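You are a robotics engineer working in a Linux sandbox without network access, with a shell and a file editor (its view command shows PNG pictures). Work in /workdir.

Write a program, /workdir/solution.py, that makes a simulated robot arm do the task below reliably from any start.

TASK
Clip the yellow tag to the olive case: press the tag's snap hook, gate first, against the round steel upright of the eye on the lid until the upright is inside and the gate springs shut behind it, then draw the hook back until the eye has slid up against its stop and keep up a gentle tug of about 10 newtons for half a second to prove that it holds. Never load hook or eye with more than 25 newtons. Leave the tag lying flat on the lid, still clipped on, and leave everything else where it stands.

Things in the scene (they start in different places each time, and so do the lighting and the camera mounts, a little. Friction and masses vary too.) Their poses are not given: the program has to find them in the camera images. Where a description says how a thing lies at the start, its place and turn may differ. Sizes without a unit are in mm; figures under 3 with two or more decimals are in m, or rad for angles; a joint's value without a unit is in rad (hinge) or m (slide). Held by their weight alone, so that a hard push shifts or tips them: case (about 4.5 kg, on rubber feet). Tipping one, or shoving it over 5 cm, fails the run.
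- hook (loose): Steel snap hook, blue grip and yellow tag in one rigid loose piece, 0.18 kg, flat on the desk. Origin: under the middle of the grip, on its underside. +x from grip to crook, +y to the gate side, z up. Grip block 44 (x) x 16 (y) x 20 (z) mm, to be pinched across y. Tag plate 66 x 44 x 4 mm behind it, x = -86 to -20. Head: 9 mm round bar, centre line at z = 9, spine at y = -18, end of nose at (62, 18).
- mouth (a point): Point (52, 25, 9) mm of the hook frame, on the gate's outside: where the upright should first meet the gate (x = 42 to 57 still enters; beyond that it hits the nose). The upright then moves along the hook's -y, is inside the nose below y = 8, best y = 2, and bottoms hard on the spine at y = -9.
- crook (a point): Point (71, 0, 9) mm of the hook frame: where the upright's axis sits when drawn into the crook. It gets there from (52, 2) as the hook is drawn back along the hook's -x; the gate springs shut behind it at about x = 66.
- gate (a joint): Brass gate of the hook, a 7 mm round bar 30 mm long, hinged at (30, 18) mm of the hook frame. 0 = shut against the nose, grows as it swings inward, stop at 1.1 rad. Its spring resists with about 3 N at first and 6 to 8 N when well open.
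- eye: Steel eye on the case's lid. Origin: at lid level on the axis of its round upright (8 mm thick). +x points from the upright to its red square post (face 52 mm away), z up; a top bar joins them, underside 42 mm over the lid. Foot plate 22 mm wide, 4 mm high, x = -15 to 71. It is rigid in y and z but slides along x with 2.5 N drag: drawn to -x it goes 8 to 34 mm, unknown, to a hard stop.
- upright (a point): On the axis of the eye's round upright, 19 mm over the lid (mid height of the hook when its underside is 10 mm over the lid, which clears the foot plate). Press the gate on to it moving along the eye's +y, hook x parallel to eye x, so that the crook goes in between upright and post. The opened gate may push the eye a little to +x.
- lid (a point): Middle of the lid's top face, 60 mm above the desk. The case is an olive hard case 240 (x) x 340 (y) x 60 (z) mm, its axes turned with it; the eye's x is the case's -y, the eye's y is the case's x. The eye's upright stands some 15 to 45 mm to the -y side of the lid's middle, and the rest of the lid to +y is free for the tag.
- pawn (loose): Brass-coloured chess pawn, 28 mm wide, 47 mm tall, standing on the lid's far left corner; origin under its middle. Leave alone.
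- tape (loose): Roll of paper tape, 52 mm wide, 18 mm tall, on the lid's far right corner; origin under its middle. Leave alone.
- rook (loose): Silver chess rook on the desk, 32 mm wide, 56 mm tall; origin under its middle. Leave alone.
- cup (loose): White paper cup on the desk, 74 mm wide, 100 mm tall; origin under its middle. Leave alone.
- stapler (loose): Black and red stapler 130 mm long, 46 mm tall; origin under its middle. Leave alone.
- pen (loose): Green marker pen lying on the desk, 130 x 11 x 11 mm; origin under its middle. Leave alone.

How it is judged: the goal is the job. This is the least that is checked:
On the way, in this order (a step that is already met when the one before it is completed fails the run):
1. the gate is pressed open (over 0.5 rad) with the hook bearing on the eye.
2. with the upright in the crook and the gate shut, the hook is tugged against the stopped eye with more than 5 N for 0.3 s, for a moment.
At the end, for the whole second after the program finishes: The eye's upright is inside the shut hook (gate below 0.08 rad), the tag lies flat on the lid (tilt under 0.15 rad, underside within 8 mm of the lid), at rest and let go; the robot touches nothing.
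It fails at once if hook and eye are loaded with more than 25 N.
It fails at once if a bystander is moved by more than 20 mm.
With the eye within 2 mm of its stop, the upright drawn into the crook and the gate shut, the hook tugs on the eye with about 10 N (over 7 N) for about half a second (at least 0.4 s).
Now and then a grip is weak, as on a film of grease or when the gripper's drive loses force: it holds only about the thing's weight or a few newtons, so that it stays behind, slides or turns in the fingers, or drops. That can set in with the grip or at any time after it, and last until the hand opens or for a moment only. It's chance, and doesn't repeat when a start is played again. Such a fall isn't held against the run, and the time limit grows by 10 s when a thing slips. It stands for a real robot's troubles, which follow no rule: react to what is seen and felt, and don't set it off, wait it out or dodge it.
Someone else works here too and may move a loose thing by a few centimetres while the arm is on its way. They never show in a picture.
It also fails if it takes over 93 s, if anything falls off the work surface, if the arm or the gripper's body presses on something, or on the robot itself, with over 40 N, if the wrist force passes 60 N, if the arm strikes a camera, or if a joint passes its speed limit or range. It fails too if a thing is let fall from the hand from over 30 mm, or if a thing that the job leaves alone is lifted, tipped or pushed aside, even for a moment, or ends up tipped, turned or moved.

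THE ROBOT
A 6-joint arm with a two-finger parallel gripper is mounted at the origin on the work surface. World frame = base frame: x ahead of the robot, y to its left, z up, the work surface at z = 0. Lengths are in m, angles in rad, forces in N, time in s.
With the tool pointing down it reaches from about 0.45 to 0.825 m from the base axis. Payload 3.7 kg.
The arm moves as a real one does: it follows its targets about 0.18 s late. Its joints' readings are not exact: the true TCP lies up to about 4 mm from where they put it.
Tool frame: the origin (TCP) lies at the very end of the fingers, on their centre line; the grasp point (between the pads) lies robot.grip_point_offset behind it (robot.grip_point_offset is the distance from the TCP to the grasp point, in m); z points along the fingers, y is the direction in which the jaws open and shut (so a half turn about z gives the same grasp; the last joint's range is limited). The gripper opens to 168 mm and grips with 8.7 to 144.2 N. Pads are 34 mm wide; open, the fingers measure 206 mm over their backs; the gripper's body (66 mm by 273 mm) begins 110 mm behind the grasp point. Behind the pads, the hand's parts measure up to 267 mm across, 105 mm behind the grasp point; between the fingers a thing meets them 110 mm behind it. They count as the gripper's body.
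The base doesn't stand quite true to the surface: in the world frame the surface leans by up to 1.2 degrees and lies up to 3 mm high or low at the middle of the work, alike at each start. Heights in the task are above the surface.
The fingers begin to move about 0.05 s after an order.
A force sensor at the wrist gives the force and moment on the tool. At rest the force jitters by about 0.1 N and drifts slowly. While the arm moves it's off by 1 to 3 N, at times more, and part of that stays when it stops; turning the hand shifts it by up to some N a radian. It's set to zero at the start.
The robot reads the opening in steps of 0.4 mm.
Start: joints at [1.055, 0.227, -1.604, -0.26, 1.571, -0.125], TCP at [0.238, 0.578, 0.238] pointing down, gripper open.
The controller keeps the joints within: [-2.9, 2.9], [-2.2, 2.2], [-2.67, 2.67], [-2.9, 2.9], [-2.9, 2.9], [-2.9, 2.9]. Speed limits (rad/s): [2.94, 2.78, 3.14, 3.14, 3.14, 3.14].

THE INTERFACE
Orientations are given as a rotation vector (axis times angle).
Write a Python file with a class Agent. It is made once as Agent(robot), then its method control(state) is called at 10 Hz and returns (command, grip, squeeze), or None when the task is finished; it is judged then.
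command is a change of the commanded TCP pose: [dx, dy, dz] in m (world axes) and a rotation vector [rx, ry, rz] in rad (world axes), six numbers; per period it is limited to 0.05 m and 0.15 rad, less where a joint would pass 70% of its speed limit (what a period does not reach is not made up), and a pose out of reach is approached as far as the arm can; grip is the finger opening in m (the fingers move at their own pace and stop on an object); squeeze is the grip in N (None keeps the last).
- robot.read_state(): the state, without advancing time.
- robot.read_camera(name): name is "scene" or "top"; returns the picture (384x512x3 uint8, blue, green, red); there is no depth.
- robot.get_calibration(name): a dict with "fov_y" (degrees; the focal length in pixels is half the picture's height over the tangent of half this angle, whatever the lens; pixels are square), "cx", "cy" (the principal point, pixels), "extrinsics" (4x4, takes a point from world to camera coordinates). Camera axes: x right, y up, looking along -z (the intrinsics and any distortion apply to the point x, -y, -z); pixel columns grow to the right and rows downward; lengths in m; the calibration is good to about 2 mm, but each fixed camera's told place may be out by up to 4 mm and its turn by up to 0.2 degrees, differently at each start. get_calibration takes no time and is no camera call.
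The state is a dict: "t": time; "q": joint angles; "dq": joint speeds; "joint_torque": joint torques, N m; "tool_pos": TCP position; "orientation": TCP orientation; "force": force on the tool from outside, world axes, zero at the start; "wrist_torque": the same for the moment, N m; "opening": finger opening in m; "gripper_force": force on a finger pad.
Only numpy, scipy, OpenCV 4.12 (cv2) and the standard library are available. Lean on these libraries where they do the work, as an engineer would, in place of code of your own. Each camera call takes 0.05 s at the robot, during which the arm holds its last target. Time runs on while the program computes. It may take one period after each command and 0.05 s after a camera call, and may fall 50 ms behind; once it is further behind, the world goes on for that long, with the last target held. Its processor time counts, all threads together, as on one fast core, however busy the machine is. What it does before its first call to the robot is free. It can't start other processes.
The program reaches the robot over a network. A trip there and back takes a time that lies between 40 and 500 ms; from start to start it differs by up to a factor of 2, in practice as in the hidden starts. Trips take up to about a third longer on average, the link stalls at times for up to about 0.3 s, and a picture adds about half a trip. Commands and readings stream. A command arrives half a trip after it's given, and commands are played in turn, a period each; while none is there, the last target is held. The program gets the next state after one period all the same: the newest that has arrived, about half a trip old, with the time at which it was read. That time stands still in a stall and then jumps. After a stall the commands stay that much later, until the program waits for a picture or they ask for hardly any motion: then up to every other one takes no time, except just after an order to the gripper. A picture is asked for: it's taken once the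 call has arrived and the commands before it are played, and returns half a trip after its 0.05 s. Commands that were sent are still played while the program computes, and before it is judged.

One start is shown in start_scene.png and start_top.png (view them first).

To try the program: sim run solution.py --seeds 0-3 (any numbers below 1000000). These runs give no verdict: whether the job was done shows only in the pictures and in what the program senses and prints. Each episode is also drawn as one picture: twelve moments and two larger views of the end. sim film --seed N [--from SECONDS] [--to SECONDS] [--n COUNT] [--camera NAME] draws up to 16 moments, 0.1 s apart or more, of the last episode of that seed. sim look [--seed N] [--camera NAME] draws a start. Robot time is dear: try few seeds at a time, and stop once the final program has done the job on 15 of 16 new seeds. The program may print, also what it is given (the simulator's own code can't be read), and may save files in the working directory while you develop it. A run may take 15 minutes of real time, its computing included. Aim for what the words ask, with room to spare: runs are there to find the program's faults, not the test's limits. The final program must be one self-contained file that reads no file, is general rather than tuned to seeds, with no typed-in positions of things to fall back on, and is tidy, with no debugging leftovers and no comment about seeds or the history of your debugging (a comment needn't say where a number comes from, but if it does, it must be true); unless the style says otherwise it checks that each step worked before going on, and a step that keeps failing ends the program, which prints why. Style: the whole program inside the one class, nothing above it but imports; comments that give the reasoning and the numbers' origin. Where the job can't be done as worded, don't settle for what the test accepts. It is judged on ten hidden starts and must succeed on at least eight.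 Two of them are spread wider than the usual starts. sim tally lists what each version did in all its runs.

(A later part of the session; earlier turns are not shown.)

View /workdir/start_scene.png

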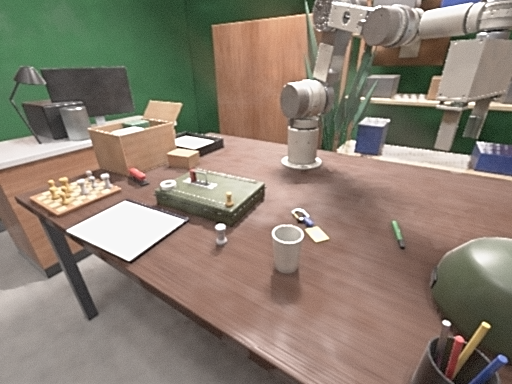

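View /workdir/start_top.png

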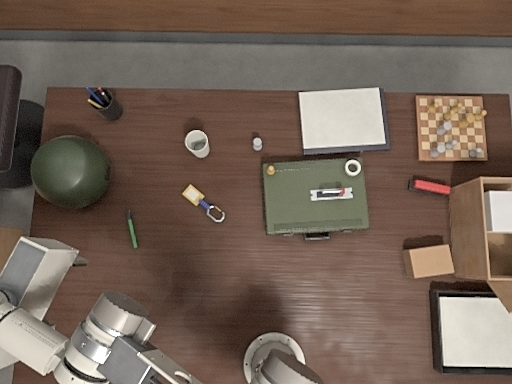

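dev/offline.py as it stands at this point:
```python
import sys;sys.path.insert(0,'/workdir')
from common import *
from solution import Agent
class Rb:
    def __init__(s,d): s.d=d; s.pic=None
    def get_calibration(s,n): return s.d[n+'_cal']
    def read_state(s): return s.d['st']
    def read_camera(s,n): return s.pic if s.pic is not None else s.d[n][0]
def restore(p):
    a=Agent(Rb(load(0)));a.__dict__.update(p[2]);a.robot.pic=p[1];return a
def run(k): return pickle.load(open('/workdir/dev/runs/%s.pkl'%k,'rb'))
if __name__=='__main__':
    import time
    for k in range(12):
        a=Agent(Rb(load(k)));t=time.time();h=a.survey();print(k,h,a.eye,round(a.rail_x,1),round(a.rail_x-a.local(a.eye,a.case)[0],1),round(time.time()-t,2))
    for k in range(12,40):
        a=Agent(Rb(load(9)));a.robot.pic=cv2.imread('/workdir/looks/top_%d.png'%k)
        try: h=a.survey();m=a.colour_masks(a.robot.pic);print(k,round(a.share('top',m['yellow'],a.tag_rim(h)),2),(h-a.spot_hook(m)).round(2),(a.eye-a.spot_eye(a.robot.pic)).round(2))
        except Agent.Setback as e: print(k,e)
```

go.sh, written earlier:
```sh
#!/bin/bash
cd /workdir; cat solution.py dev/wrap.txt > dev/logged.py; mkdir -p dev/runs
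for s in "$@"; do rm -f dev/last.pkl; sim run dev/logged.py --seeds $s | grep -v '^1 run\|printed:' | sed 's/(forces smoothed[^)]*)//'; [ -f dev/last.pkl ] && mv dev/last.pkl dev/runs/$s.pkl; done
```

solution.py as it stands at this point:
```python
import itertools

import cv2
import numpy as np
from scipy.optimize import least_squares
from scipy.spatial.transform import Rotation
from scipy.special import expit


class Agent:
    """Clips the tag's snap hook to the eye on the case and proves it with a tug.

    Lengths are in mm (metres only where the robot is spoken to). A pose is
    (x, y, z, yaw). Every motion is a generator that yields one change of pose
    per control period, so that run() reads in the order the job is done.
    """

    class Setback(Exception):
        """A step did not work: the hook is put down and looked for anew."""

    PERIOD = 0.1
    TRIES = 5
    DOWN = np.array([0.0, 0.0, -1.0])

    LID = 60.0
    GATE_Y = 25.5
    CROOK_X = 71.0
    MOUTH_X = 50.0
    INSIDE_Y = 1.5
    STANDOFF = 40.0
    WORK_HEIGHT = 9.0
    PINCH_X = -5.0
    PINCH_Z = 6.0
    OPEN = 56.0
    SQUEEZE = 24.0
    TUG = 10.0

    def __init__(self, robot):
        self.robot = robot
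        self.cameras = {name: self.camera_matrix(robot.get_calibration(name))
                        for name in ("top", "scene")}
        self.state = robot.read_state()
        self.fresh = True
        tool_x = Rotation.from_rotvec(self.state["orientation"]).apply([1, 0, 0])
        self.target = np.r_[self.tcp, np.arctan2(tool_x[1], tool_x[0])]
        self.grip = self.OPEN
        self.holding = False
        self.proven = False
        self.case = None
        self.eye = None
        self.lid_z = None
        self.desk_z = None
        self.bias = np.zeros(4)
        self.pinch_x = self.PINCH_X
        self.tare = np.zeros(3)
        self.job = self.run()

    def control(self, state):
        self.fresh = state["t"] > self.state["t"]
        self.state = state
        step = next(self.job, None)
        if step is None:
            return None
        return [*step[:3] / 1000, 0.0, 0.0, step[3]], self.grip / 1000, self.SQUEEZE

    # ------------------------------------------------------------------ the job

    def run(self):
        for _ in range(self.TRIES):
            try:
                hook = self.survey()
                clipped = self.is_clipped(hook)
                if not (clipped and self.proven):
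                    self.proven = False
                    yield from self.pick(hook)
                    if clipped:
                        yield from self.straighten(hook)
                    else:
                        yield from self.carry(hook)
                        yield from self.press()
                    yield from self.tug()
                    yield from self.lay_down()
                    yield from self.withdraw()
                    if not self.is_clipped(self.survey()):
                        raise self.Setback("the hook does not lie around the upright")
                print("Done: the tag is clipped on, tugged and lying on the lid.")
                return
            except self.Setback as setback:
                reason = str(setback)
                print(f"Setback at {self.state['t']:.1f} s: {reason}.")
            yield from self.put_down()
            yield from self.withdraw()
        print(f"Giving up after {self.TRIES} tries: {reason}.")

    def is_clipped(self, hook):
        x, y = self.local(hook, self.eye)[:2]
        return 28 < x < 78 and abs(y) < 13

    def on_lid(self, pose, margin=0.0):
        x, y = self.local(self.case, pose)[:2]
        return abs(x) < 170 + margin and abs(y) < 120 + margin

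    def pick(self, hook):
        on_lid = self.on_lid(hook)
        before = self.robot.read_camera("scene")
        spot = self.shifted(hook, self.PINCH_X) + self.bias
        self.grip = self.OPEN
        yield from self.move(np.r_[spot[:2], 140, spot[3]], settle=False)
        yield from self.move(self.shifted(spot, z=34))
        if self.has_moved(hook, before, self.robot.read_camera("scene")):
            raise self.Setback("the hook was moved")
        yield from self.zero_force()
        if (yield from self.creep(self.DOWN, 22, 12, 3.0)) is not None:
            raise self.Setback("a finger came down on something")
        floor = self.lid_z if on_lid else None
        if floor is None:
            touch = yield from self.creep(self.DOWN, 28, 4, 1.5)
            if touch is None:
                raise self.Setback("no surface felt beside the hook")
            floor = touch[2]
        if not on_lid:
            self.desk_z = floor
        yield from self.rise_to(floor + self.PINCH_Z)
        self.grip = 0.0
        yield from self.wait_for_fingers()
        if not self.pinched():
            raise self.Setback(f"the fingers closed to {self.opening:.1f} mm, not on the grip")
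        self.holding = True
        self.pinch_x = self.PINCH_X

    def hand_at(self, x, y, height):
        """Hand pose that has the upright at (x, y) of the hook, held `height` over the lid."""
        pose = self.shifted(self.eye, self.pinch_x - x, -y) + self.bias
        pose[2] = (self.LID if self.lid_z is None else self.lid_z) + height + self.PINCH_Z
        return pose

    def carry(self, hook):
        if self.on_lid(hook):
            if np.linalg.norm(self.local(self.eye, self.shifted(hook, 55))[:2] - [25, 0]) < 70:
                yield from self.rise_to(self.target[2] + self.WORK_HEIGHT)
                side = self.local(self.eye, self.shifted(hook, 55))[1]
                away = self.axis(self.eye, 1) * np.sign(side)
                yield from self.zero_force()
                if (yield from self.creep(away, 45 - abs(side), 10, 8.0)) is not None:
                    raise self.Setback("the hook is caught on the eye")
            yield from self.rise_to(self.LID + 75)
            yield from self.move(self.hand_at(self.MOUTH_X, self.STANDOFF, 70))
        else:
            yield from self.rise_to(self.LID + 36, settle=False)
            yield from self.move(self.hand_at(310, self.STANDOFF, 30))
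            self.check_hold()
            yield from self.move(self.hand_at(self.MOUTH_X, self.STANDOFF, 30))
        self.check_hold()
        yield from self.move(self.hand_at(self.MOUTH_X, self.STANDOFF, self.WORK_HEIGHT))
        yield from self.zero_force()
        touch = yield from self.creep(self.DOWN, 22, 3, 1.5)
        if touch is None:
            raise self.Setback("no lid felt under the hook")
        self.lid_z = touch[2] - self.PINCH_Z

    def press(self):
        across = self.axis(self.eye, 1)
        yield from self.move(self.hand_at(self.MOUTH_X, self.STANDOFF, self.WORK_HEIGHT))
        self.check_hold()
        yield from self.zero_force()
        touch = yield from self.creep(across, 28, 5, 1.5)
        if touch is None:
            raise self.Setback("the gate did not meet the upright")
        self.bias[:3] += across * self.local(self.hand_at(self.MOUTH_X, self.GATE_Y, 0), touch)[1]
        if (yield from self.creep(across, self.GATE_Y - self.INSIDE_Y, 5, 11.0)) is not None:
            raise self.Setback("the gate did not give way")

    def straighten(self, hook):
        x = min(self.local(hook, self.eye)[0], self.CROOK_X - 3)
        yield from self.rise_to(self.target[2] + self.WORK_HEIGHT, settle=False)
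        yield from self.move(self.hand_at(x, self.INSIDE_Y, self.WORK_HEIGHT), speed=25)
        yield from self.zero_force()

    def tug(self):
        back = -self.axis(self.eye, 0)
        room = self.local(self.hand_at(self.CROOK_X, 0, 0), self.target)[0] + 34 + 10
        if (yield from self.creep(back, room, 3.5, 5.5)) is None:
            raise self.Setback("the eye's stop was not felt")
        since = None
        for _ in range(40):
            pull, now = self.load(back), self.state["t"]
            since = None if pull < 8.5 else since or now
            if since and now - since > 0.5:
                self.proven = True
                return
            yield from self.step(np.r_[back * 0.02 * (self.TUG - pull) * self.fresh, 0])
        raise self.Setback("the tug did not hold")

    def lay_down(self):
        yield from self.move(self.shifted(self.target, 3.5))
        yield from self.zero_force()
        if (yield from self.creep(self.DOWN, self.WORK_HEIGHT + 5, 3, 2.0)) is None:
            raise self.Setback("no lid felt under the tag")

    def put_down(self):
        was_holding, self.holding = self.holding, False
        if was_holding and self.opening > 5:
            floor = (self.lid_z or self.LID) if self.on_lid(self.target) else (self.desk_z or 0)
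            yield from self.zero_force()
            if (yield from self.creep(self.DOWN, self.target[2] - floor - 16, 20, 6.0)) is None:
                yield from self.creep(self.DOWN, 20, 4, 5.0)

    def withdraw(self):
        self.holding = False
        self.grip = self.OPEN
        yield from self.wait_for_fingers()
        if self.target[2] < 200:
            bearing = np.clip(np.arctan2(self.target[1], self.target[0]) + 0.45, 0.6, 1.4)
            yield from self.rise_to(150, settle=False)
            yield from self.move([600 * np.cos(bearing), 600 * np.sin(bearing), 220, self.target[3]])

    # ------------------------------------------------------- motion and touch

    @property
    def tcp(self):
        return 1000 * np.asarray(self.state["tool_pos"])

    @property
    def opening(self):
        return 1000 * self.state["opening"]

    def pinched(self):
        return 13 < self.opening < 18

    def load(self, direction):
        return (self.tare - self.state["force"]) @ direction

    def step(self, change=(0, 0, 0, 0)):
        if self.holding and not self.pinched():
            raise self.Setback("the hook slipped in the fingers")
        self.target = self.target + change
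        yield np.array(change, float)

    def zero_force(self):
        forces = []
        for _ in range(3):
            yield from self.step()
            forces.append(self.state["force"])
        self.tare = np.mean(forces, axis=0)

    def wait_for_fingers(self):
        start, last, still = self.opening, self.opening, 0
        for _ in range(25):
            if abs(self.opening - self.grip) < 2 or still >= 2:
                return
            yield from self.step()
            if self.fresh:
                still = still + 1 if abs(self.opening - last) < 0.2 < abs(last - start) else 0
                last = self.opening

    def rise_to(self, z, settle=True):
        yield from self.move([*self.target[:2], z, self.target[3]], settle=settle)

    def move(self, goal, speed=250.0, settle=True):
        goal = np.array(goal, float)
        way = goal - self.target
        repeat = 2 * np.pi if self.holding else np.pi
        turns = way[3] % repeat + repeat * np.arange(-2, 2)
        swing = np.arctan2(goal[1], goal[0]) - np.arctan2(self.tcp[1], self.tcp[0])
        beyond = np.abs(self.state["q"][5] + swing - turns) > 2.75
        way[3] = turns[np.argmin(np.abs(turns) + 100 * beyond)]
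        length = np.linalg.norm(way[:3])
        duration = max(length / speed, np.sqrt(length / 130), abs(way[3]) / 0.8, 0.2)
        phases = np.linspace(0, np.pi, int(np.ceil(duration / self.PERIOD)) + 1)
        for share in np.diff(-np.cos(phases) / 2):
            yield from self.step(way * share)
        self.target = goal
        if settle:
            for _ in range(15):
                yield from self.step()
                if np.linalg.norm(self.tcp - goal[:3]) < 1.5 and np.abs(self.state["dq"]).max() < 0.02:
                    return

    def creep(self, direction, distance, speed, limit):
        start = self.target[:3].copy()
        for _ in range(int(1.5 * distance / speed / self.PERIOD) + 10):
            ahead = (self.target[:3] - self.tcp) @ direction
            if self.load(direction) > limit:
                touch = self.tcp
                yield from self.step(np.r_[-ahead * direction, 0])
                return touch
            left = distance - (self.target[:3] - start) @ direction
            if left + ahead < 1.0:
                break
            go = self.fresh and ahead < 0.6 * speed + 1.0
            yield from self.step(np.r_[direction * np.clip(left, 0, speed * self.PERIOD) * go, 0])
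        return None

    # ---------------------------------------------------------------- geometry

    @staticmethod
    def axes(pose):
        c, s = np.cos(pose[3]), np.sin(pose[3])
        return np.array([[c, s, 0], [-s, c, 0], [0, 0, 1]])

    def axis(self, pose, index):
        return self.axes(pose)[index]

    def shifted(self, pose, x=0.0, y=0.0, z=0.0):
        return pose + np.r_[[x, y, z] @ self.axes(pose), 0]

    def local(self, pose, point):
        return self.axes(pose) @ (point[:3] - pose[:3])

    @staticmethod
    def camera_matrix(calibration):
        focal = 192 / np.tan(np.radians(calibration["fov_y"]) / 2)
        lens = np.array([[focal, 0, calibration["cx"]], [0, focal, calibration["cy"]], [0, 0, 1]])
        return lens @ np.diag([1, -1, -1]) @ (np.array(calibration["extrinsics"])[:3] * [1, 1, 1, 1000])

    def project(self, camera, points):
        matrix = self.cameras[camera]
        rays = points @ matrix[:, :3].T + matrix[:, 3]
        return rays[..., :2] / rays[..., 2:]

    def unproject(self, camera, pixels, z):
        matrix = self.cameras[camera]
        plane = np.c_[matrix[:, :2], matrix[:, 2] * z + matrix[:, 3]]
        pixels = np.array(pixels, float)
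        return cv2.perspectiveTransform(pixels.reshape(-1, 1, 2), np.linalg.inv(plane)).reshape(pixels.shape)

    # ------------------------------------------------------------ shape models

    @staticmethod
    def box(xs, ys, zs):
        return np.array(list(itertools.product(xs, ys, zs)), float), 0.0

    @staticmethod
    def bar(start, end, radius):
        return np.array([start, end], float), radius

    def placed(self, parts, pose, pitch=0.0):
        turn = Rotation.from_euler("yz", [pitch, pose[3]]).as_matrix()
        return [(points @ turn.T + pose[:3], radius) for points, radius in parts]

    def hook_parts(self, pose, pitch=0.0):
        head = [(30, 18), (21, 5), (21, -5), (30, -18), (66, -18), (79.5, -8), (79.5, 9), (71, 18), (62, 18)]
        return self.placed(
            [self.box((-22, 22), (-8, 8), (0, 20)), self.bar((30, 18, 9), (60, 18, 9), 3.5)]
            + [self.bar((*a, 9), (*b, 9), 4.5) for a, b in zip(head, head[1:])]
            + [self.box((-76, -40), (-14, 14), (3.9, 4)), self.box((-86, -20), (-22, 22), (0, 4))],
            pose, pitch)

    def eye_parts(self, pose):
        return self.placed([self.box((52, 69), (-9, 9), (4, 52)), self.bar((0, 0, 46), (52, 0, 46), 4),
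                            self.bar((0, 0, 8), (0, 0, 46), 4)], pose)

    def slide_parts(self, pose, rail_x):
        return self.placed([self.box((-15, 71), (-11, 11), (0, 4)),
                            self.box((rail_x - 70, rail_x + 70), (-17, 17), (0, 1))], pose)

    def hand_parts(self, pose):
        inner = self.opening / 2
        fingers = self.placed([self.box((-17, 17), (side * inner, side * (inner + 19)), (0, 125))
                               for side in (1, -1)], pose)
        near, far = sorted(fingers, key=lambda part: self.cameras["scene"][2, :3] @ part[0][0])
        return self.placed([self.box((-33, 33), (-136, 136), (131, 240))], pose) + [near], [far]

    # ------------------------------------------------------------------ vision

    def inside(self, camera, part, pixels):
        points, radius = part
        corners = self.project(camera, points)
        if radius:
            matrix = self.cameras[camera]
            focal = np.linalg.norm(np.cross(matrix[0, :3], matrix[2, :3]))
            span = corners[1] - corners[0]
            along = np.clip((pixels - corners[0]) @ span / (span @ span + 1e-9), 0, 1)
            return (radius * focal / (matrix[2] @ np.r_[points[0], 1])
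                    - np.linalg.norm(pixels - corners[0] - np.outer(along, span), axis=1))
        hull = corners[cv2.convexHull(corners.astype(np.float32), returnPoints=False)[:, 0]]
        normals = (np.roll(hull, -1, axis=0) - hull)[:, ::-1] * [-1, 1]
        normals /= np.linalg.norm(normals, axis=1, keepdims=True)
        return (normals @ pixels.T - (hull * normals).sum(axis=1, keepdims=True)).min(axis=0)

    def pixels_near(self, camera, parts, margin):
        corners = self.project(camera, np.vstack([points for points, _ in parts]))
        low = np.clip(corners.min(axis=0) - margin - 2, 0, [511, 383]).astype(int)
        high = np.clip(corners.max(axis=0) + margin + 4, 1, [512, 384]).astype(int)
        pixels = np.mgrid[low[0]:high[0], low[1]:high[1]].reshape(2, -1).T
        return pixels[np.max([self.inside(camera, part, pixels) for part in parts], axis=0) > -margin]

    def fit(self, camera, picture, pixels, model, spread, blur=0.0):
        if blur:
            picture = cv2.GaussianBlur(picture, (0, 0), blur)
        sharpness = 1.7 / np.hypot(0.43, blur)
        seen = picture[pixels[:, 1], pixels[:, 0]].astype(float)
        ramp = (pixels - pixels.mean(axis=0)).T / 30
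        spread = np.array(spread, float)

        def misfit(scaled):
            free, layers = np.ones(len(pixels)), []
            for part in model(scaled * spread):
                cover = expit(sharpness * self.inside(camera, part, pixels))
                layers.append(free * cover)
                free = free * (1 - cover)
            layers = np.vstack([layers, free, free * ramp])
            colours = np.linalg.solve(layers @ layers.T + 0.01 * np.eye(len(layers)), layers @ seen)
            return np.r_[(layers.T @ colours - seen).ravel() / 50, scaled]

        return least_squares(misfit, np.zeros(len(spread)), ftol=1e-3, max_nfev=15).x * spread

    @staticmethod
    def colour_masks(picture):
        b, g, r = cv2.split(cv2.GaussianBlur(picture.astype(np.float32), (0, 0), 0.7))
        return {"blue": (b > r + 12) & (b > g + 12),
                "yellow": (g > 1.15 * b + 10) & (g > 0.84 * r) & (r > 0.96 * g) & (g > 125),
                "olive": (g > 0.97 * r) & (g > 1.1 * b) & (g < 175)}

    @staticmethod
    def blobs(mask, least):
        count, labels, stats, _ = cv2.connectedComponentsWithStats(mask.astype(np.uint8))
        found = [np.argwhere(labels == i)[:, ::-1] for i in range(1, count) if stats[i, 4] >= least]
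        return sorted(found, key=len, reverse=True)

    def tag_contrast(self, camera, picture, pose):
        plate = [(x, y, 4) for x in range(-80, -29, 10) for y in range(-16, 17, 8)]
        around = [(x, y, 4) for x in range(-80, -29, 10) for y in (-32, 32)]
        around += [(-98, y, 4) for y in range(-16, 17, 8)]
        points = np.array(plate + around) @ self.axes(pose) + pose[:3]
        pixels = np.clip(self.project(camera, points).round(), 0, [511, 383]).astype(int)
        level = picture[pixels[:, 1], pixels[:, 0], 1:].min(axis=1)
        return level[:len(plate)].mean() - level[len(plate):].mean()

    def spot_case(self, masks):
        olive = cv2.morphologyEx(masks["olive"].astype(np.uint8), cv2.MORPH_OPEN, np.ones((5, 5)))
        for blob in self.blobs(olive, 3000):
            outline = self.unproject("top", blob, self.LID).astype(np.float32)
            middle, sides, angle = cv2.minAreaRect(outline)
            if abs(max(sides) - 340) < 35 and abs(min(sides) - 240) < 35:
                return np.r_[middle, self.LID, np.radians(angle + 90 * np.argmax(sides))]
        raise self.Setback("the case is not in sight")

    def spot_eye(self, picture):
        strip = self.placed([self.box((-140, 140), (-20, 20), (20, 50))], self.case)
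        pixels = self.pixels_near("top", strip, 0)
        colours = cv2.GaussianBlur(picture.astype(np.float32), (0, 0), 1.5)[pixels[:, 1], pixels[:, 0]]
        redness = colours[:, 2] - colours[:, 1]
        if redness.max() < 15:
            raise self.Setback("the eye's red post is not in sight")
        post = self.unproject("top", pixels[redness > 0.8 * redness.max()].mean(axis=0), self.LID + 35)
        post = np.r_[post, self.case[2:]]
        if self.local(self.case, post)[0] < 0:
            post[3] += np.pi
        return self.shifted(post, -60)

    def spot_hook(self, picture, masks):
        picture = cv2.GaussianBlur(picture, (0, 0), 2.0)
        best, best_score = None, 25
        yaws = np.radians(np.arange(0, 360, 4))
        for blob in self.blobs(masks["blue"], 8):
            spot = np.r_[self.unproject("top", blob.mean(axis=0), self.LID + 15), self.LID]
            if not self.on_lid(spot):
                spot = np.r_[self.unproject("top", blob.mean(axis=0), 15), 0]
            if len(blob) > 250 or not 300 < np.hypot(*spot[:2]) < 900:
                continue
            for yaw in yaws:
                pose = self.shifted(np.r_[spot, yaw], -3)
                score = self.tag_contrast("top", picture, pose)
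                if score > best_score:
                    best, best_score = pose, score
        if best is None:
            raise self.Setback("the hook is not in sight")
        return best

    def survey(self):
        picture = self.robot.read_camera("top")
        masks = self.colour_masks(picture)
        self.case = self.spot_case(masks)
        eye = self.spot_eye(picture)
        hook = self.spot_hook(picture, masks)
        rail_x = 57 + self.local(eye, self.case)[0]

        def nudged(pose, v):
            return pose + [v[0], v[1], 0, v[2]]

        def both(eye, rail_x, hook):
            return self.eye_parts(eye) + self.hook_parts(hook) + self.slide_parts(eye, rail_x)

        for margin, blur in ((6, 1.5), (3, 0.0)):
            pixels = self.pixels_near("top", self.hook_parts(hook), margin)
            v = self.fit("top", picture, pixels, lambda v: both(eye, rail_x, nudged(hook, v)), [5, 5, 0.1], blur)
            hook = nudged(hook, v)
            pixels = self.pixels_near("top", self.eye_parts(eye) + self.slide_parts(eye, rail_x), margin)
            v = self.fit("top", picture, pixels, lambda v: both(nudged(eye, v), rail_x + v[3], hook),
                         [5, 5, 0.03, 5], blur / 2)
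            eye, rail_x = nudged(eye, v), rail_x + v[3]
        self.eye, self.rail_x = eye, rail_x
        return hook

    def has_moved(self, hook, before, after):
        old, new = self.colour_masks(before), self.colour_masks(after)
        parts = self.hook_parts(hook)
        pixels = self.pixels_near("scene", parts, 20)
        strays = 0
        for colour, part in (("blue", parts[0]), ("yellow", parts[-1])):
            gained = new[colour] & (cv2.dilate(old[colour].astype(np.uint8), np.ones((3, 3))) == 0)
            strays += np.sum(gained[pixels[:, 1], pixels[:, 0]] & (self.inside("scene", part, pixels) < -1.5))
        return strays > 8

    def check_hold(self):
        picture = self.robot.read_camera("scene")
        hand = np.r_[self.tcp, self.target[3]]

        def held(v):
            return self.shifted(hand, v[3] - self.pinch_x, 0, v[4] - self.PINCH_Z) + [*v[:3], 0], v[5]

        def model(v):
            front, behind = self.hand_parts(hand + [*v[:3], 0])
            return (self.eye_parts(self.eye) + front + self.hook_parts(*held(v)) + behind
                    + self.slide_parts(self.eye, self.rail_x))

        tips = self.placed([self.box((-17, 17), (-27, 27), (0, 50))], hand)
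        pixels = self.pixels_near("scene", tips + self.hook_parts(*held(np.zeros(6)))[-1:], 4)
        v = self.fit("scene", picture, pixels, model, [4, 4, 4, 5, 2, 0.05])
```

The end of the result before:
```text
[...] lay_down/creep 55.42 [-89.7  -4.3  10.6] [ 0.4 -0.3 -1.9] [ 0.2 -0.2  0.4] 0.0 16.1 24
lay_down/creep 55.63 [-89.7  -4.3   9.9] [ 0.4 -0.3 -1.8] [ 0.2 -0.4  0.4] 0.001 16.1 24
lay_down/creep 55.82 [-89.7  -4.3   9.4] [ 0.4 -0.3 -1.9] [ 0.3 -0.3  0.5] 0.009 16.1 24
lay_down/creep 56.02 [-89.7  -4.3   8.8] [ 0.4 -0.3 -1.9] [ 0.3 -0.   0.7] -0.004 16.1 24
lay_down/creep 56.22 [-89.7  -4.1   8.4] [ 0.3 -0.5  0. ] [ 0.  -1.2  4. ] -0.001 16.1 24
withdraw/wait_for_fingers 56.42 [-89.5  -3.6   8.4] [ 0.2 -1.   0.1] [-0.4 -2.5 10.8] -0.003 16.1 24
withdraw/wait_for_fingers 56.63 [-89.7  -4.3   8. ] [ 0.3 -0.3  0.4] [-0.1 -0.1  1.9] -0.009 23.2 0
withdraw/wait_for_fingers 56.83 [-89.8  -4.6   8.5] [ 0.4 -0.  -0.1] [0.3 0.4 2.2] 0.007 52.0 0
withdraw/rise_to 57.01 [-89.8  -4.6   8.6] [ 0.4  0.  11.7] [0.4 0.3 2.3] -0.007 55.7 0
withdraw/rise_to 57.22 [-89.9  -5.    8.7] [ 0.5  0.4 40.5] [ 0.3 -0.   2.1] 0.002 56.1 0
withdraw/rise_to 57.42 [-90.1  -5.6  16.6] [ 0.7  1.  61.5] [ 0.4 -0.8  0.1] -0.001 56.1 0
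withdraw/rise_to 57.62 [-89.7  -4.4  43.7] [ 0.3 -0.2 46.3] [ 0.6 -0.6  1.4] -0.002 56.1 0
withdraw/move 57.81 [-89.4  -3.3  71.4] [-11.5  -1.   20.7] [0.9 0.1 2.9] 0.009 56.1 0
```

```bash
cd /workdir; python3 - <<'E'
s=open('solution.py').read()
a=s.index('        yield from self.zero_force()\n        if (yield from self.creep(self.DOWN, 22, 12');b=s.index('        yield from self.rise_to(floor + self.PINCH_Z)')
s=s[:a]+'''        floor = self.lid_z if on_lid else self.desk_z
        if floor is None:
            yield from self.move(self.shifted(spot, z=10 if on_lid else 8))
            yield from self.zero_force()
            touch = yield from self.creep(self.DOWN, 24, 2, 1.5)
            if touch is None:
                raise self.Setback("no surface felt beside the hook")
            floor = touch[2]
        if not on_lid:
            self.desk_z = floor
'''+s[b:]
a=s.index('    def tug');b=s.index('        yield from self.zero_force()\n        if (yield from self.creep(self.DOWN, self.WORK_HEIGHT + 5')
s=s[:a]+'''    def tug(self):
        back = -self.axis(self.eye, 0)
        slack = self.local(self.hand_at(self.CROOK_X, 0, 0), self.target)[0]
        if slack > 5 and (yield from self.creep(back, slack, 8, 8.0)) is not None:
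            raise self.Setback("the hook snagged before the upright was in the crook")
        if (yield from self.creep(back, 34 + 14, 3.5, 5.5, lean=1.2)) is None:
            raise self.Setback("the eye's stop was not felt")
        taut, easing = [], 0
        for _ in range(40):
            pull = self.load(back)
            if pull > 8.0:
                taut.append(self.state["t"])
            elif easing:
                break
            else:
                taut = []
            if easing or (taut and taut[-1] - taut[0] > 0.25):
                easing += 1
                advance = -2.0 * (easing <= 2)
            else:
                advance = 0.06 * (self.TUG - pull) * self.fresh
            yield from self.step(np.r_[back * advance, 0])
        if not taut or taut[-1] - taut[0] < 0.45:
            raise self.Setback("the tug did not hold")
        self.proven = True

    def lay_down(self):
'''+s[b:]
s=s.replace('distance, speed, limit):','distance, speed, limit, lean=0.0):').replace('np.r_[-ahead * direction, 0]','np.r_[(lean - ahead) * direction, 0]').replace('5, 11.0)','6, 14.0)')
s=s.replace('''        if (yield from self.creep(across, self.GATE_Y - self.INSIDE_Y,''','''        if (yield from self.creep(across, self.GATE_Y - self.INSIDE_Y,''')
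open('solution.py','w').write(s)
E
dev/go.sh 4 5 6 8 11
```

```text
seed 4: ran (51.22 s, 0.39 s of it while the program computed)
  peaks : {'wrist_N': 22.67, 'joint_speed': 0.37}
    0.0 survey hook [393.46 352.83   0.     5.04] eye [537.38 -73.67  60.     4.46] u [450.12  -2.74] rail 19.9
    13.6 hold [-9.28 -2.31 -0.59  3.04 -5.73  0.  ]
    15.8 hold [ -2.42  -6.12   2.87 -10.11   1.36   0.06]
    21.0 hold [ -1.85  -4.88   2.41 -10.46   0.1    0.03]
    49.4 survey hook [561.33  17.35  60.     4.44] eye [543.59 -50.23  60.     4.45] u [69.87  0.83] rail 44.7
    Done: the tag is clipped on, tugged and lying on the lid.
    pick@0:23.9N carry@11:4.0N press@20:10.2N tug@29:9.9N lay_down@42:6.4N withdraw@46:11.0N @49:2.4N bias [ 1.83 -0.48] desk 0.5 lid 62.3
    tug [5.8 6.7 7.7 8.4 8.5 8.8 9.  9.6 9.7 9.8 6.3]
seed 4 drawn, picture: /workdir/pics/film_15_4.png
seed 5: ran (51.8 s, 0.43 s of it while the program computed)
  peaks : {'wrist_N': 29.25, 'joint_speed': 0.26}
    0.0 survey hook [400.85 386.79   0.     4.49] eye [ 477.02 -216.8    60.      4.71] u [571.53 208.51] rail 19.0
    14.6 hold [-5.37  1.63  5.7   8.84 -4.09 -0.05]
    17.1 hold [-7.81 -1.94  3.7  13.3  -2.11 -0.08]
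    21.4 hold [-8.55 -1.73  3.14 12.91 -3.12 -0.06]
    50.0 survey hook [ 477.67 -122.77   60.      4.71] eye [ 477.64 -193.56   60.      4.7 ] u [70.79  0.33] rail 44.3
    Done: the tag is clipped on, tugged and lying on the lid.
    pick@0:29.0N carry@12:3.7N press@21:10.1N tug@29:9.8N lay_down@42:5.4N withdraw@46:10.6N @50:1.8N bias [-0.51  0.  ] desk -0.0 lid 65.1
    tug [5.1 6.1 7.6 8.3 8.7 8.9 8.9 9.5 9.7 9.5 5.4]
seed 5 drawn, picture: /workdir/pics/film_16_5.png
seed 6: ran (57.09 s, 0.5 s of it while the program computed)
  peaks : {'wrist_N': 12.42, 'joint_speed': 0.28}
    0.0 survey hook [522.48 424.25   0.     4.8 ] eye [ 559.83 -224.68   60.      4.65] u [649.79 -16.9 ] rail 10.5
    16.3 hold [-2.46  1.01  1.03  3.19  0.15 -0.04]
    18.7 hold [ 4.   -7.71 -3.74 -7.46  8.04 -0.01]
    23.8 hold [  1.62 -11.86   4.58 -11.22  -2.21  -0.02]
    55.4 survey hook [ 565.95 -120.01   60.      4.65] eye [ 562.61 -190.33   60.      4.64] u [70.39  0.85] rail 44.8
    Done: the tag is clipped on, tugged and lying on the lid.
    pick@0:12.8N carry@13:4.9N press@23:10.6N tug@32:9.6N lay_down@47:4.4N withdraw@51:13.1N @55:2.0N bias [-1.33  0.08] desk -2.5 lid 63.2
    tug [5.3 6.2 6.9 8.  8.4 8.9 9.2 9.3 9.4 8. ]
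seed 6 drawn, picture: /workdir/pics/film_17_6.png
seed 8: ran (51.78 s, 0.3 s of it while the program computed)
  peaks : {'wrist_N': 14.07, 'joint_speed': 0.43}; upsets: ['hook was moved 16 mm at 1.8 s']
    0.0 survey hook [478.49 345.92   0.     4.05] eye [ 549.37 -178.31   60.      4.89] u [368.61 379.43] rail 12.6
    15.1 hold [-0.09 -0.43  0.13 -6.56  0.52 -0.05]
    17.4 hold [ 0.17 -3.74  1.63 -5.21 -1.46  0.05]
    21.8 hold [ 1.2  -2.73  1.84 -6.92 -1.47  0.03]
    50.0 survey hook [532.56 -78.07  60.     4.87] eye [ 544.92 -147.85   60.      4.86] u [70.85  1.33] rail 43.5
    Done: the tag is clipped on, tugged and lying on the lid.
    pick@0:14.4N carry@12:3.6N press@21:6.0N tug@30:9.9N lay_down@42:5.3N withdraw@46:5.0N @50:1.6N bias [-0.97 -0.17] desk -1.3 lid 64.8
    tug [5.6 6.7 7.8 8.  8.3 8.9 9.3 9.4 9.7 9.5 5.2]
seed 8 drawn, picture: /workdir/pics/film_18_8.png
seed 11: ran (51.55 s, 0.47 s of it while the program computed)
  peaks : {'wrist_N': 18.87, 'joint_speed': 0.4}
    0.0 survey hook [536.37 378.43   0.     5.14] eye [ 504.3  -233.29   60.      4.42] u [ 542.66 -284.16] rail 31.2
    15.8 hold [-10.39 -13.05 -14.25   0.34  11.84  -0.05]
    18.3 hold [ 3.35 -6.71  4.41 -7.15  3.51  0.01]
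    23.0 hold [ -4.25 -10.36   2.23  -7.24   0.98  -0.02]
    49.7 survey hook [ 527.76 -153.24   60.      4.42] eye [ 508.18 -221.84   60.      4.41] u [71.33  1.24] rail 44.2
    Done: the tag is clipped on, tugged and lying on the lid.
    pick@0:18.8N carry@13:3.9N press@22:10.5N tug@31:10.4N lay_down@41:6.0N withdraw@46:10.7N @50:1.9N bias [ 1.42 -0.42] desk -2.3 lid 64.1
    tug [ 5.5  6.3  7.3  7.8  8.2  8.3  9.1  9.5  9.7 10.2 10.2  5.9]
seed 11 drawn, picture: /workdir/pics/film_19_11.png
```

```bash
cd /workdir/dev; cat > h.py <<'E'
from offline import *
T=[]
for k in (3,4,5,6,8,11):
    d=run(k);ps=[p for p in d['pics'] if p[0]=='scene'][-4:];row=[]
    for p in ps:
        a=restore(p);hand=np.r_[a.tcp,a.target[3]];f,b=a.hand_parts(hand)
        c=a.project('scene',a.tcp).astype(int)-[36,28];v=cv2.resize(p[1][c[1]:c[1]+50,c[0]:c[0]+76],None,fx=5,fy=5,interpolation=cv2.INTER_CUBIC)
        for q in f+b+(a.hook_parts(a.shifted(hand,5,0,-6))[-1:]+a.eye_parts(a.eye) if a.holding else []):
            uv=(a.project('scene',q[0])-c+.5)*5-.5;cv2.polylines(v,[cv2.convexHull(uv.round().astype(np.int32))],True,(0,0,255))
        row.append(v)
    T.append(np.hstack(row))
    a=restore(ps[-1]);e0=a.eye;b=restore(d['pics'][-1]);h=b.survey();L=d['log']
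    stop=min(a.local(e0,l[1]['tool_pos']*1e3)[0] for l in L if l[0].startswith('tug'))
    pr=[l for l in L if l[0]=='press/creep'];A=a.axes(e0);t0=np.mean([l[1]['wrist_torque'] for l in pr[5:15]],0);f0=np.mean([l[1]['force'] for l in pr[5:15]],0)
    F=np.array([A@(l[1]['force']-f0) for l in pr]);M=np.array([(l[1]['wrist_torque']-t0)[2] for l in pr]);i=np.argmax(F[:,1]<-2);f=F[i:i+8].mean(0);m=M[i:i+8].mean()
    print(k,'entry x by stop %.1f'%(50+stop-(a.local(e0,b.eye)[0]-76)),'lever %.1f'%((m*1e3+21*f[0])/f[1]-5),f,'hook-hand',a.local(h,[l for l in L if l[0].startswith('lay')][-1][1]['tool_pos']*1e3))
cv2.imwrite('../a.png',np.vstack(T))
E
python3 h.py
```

View /workdir/a.png

```text
3 entry x by stop 44.9 lever 44.9 [-1.1013 -5.0382  0.0846] hook-hand [-7.4743 -4.8336  8.4235]
4 entry x by stop 46.7 lever 47.0 [-0.3604 -4.541   0.0311] hook-hand [-7.4349  0.352   7.0792]
5 entry x by stop 44.0 lever 49.7 [-0.4726 -4.6848  0.6491] hook-hand [-8.9267 -1.7769  9.8086]
6 entry x by stop 46.4 lever 44.7 [-0.3303 -4.8391 -0.033 ] hook-hand [-7.0027 -2.3654  8.0153]
8 entry x by stop 52.8 lever 46.3 [-0.5281 -3.2439  0.1292] hook-hand [-0.1257 -2.8836  9.4934]
11 entry x by stop 42.6 lever 52.8 [-0.6491 -4.9649  1.0663] hook-hand [-10.1776   0.6679   8.9763]
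```

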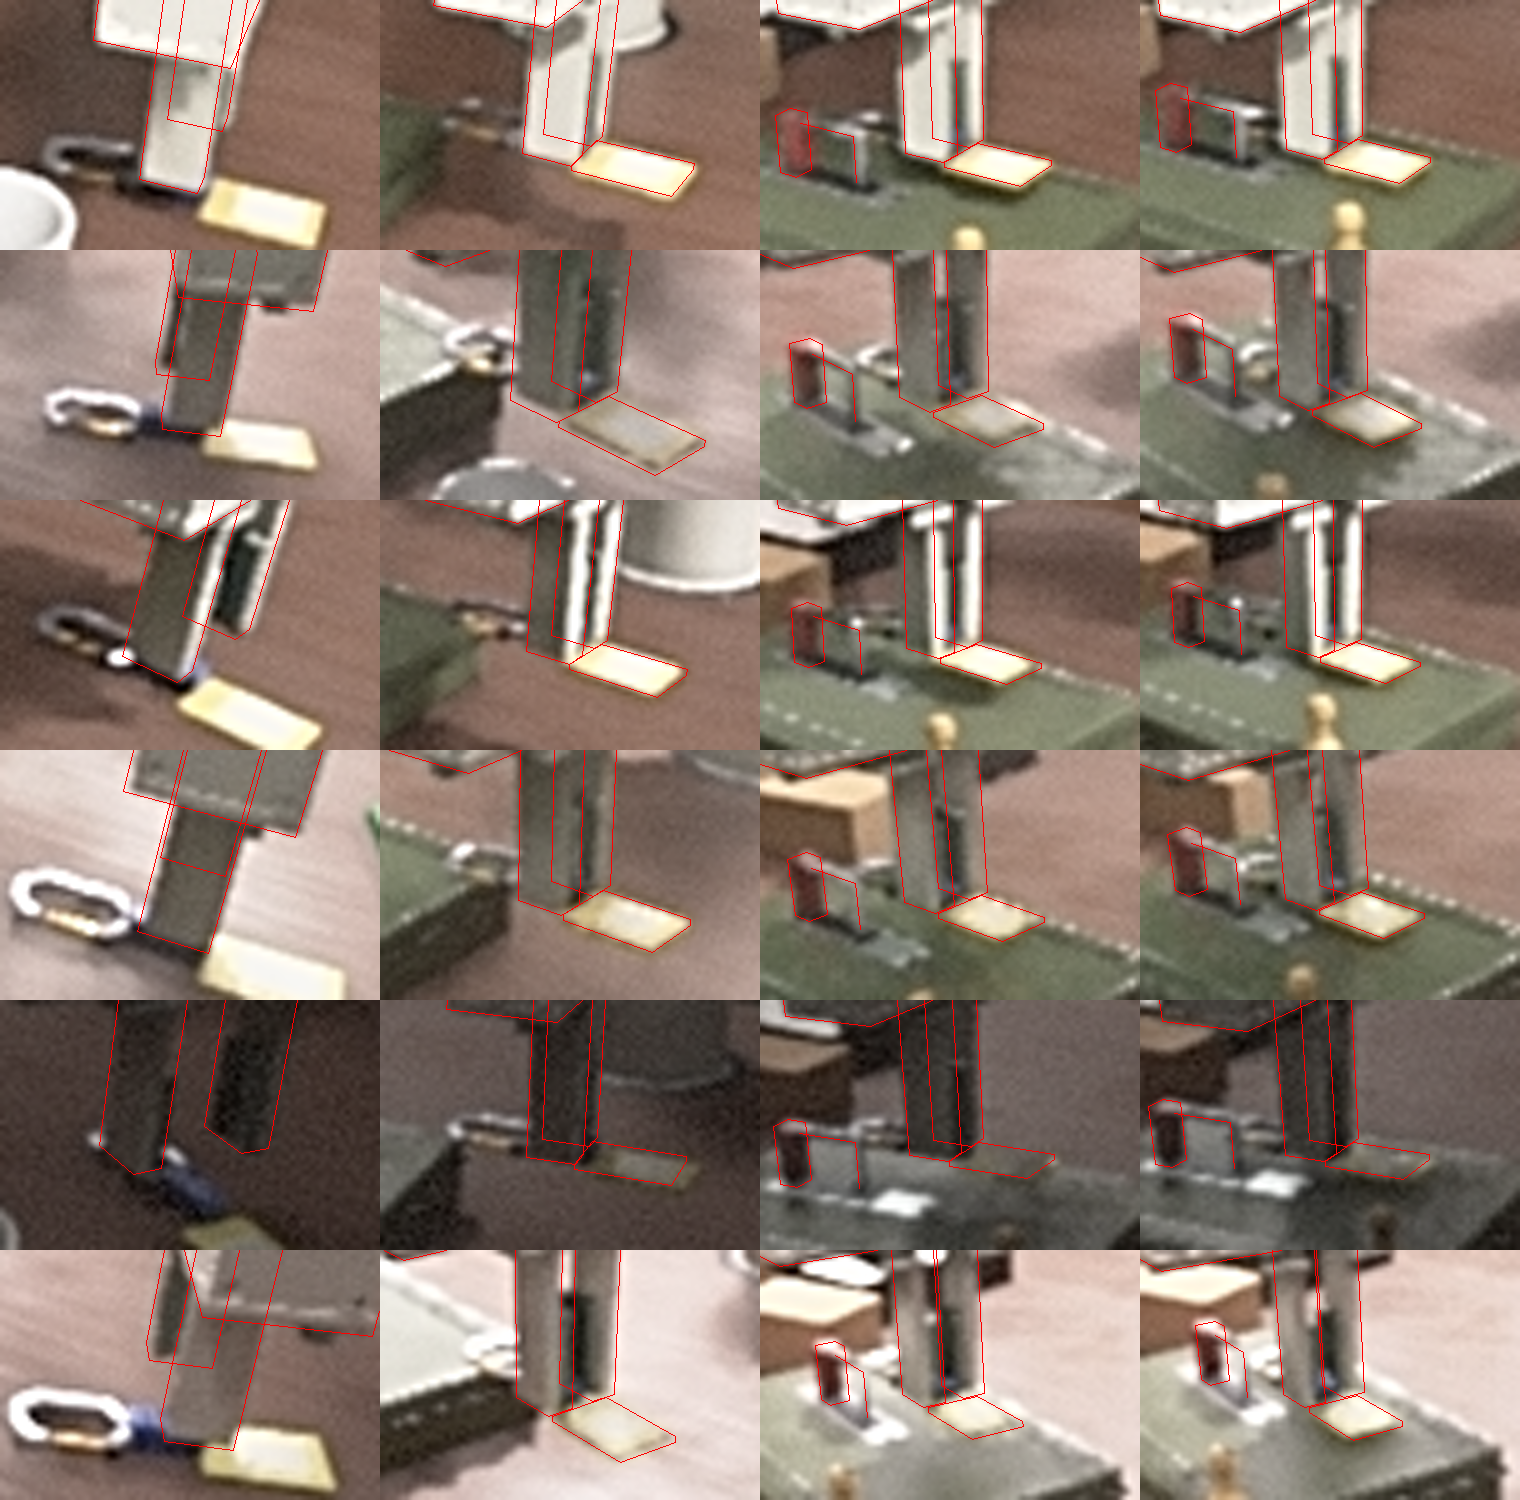

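```bash
cd /workdir; python3 - <<'E'
s=open('solution.py').read()
a=s.index('    def hand_parts');b=s.index('    # ------------------------------------------------------------------ vision')
s=s[:a]+'''    def arm_parts(self):
        back = self.opening / 2 + 19
        hand = [self.box((-17, 17), (side * (back - 19), side * back), (0, 131)) for side in (1, -1)]
        hand += [self.box((-33, 33), (-137, 137), (121, 250)), self.bar((0, 0, 250), (0, 0, 380), 38)]
        slope = np.pi / 2 - self.state["q"][1] + self.state["q"][2]
        forearm = self.bar((0, 0, 360), (-300 * np.cos(slope), 0, 360 - 300 * np.sin(slope)), 40)
        return (self.placed(hand, np.r_[self.tcp, self.target[3]])
                + self.placed([forearm], np.r_[self.tcp, self.state["q"][0]]))

'''+s[b:]
a=s.index('    def has_moved')
s=s[:a]+'''    def clear_of_arm(self, camera, pixels):
        return pixels[np.max([self.inside(camera, part, pixels) for part in self.arm_parts()], axis=0) < -1.5]

    def displacement(self, hook, before):
        after = self.robot.read_camera("scene")
        parts = self.hook_parts(hook)
        coloured = [parts[0], parts[-1]]
        wide = self.clear_of_arm("scene", self.pixels_near("scene", coloured, 20))
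        tight = self.clear_of_arm("scene", self.pixels_near("scene", coloured, 1.5))
        if len(tight) < 30:
            return 0.0
        maps = []
        for picture, pixels in ((before, tight), (after, wide)):
            b, g, _ = cv2.split(cv2.GaussianBlur(picture.astype(np.float32), (0, 0), 1.0))
            tint = (g - b) / (g + b + 10)
            tint = np.tanh(15 * (tint - np.median(tint[wide[:, 1], wide[:, 0]])))
            kept = np.zeros_like(tint)
            kept[pixels[:, 1], pixels[:, 0]] = tint[pixels[:, 1], pixels[:, 0]]
            maps.append(np.pad(kept, 18))
        x, y, w, h = cv2.boundingRect(tight.astype(np.int32))
        scores = cv2.matchTemplate(maps[1][y:y + h + 36, x:x + w + 36],
                                   maps[0][y + 18:y + 18 + h, x + 18:x + 18 + w], cv2.TM_CCORR)
        shift = np.array(cv2.minMaxLoc(scores)[3]) - 18
        self.dbg = scores[18, 18] / scores.max(), shift
        return np.linalg.norm(self.unproject("scene", self.project("scene", hook[:3]) + shift, hook[2]) - hook[:2])

    def sight_held_hook(self):
        picture = self.robot.read_camera("top")
        hook = self.shifted(np.r_[self.tcp[:2], self.LID + self.WORK_HEIGHT, self.target[3]], -self.pinch_x) - self.bias
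        expected = hook
        for margin, blur in ((7, 1.5), (3, 0.0)):
            pixels = self.clear_of_arm("top", self.pixels_near("top", self.hook_parts(hook)[-1:], margin))
            v = self.fit("top", picture, pixels, lambda v: self.hook_parts(self.shifted(hook, *v))[-2:], [6, 6], blur)
            hook = self.shifted(hook, *v)
        return self.local(expected, hook)[:2]
'''
open('solution.py','w').write(s)
E
cd dev; cat > o.py <<'E'
from offline import *
from scipy.spatial.transform import Rotation as R
for k in (3,4,5,6,8,11):
    P=run(k)['pics']
    for i,p in enumerate(P[:-2]):
        if p[0]=='top':
            h=restore(p).survey();a=restore(P[i+2]);print(k,round(a.displacement(h,P[i+1][1]),1),a.dbg)
d=pickle.load(open('ex.pkl','rb'));T=[]
for ph,st,im,_ in [d['pics'][i] for i in (0,2,5,6,8,9)]:
    a=Agent(Rb(dict(d,st=st)));px=np.mgrid[0:512,0:384].reshape(2,-1).T;px=a.clear_of_arm('top',px);v=im.copy();m=np.ones((384,512),bool);m[px[:,1],px[:,0]]=0;v[m,2]=255
    T.append(cv2.resize(v[110:290,120:370],None,fx=2,fy=2))
cv2.imwrite('../a.png',np.vstack([np.hstack(T[:3]),np.hstack(T[3:])]))
E
python3 o.py
```

View /workdir/a.png

```text
3 24.5 (np.float32(-0.27440575), array([8, 1]))
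3 0.0 (np.float32(1.0), array([0, 0]))
4 0.0 (np.float32(1.0), array([0, 0]))
5 0.0 (np.float32(1.0), array([0, 0]))
6 4.6 (np.float32(0.96809113), array([0, 1]))
8 17.9 (np.float32(0.60863113), array([4, 3]))
11 0.0 (np.float32(1.0), array([0, 0]))
```

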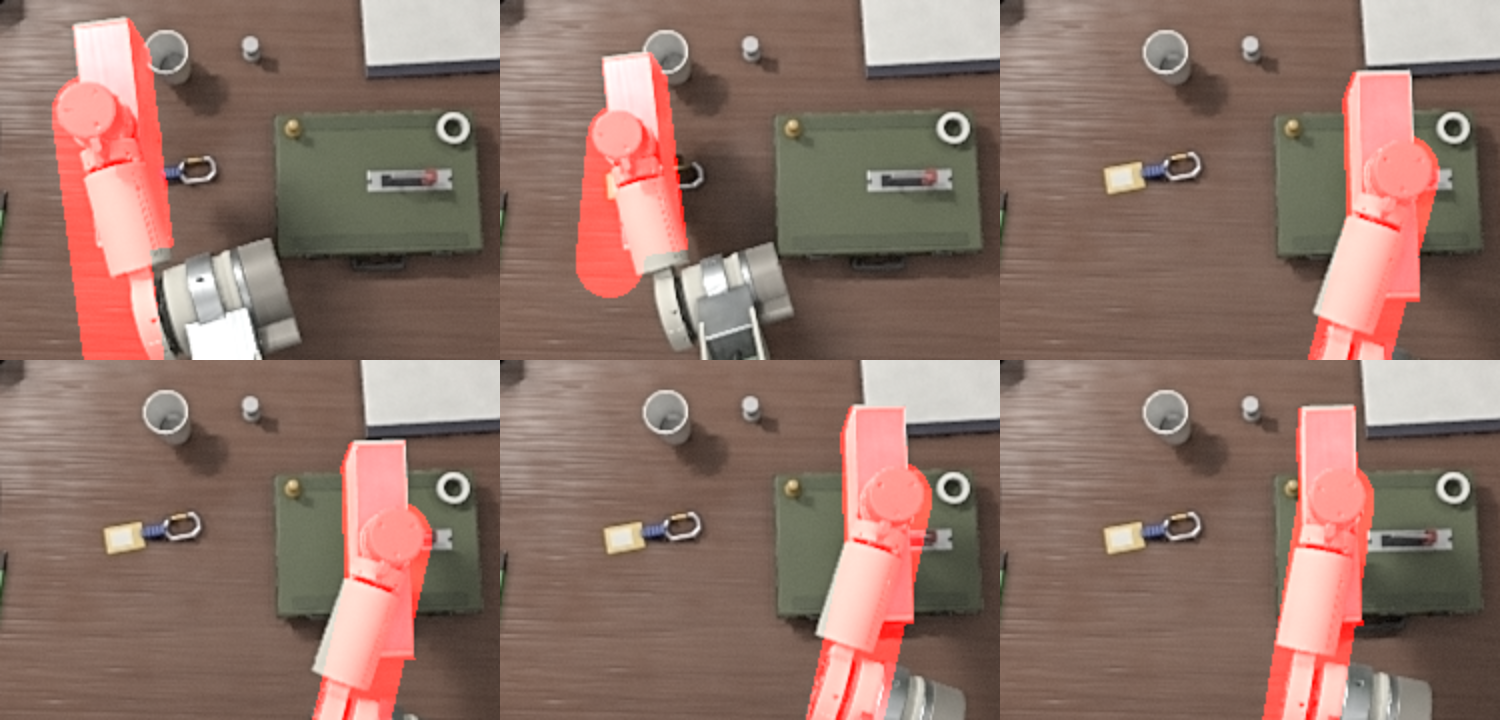

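```bash
cd /workdir/dev; cat > pl.py <<'E'
from offline import *
X=[]
for k in (3,4,5,6,8,11):
    d=run(k);s=d['pics'][-1][2];L=d['log']
    X.append([*[l for l in L if l[0]=='pick/creep'][-1][2][:2],s['desk_z']]);X.append([*[l for l in L if l[0]=='carry/creep'][-1][2][:2],s['lid_z']-60])
X=np.array(X);A=np.c_[X[:,0]-500,X[:,1],np.ones(len(X))];c=np.linalg.lstsq(A,X[:,2],rcond=None)[0];print(c,(A@c-X[:,2]).round(1))
D=[]
for k in range(140):
    a=Agent(Rb(load(9)));im=cv2.imread('/workdir/looks/top_%d.png'%k);m=a.colour_masks(im);a.case=a.spot_case(m);h=a.spot_hook(im,m)
    p=a.unproject('top',np.argwhere(cv2.morphologyEx(m['olive'].astype(np.uint8),cv2.MORPH_OPEN,np.ones((3,3)))&(im[...,1]>1.1*im[...,2]))[:,::-1],5);p=(p-h[:2])@a.axes(h)[:2,:2].T
    D.append(np.hypot(np.maximum(abs(p[:,0]+5)-17,0),np.maximum(abs(p[:,1])-44,0)).min())
print(np.sort(D)[:8],np.argsort(D)[:8])
E
python3 pl.py
```

```text
[-0.0178 -0.0105  2.3063] [ 0.1  0.3 -0.1 -0.1 -0.1  0.  -0.1  0.4  0.3 -1.1 -0.   0.3]
Traceback (most recent call last):
  File "/workdir/dev/pl.py", line 10, in <module>
    p=a.unproject('top',np.argwhere(cv2.morphologyEx(m['olive'].astype(np.uint8),cv2.MORPH_OPEN,np.ones((3,3)))&(im[...,1]>1.1*im[...,2]))[:,::-1],5);p=(p-h[:2])@a.axes(h)[:2,:2].T
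  File "/workdir/solution.py", line 334, in unproject
    return cv2.perspectiveTransform(pixels.reshape(-1, 1, 2), np.linalg.inv(plane)).reshape(pixels.shape)
           ^^^^^^^^^^^^^^^^^^^^^^^^^^^^^^^^^^^^^^^^^^^^^^^^^^^^^^^^^^^^^^^^^^^^^^^^^^^^^^^^
AttributeError: 'NoneType' object has no attribute 'reshape'
```

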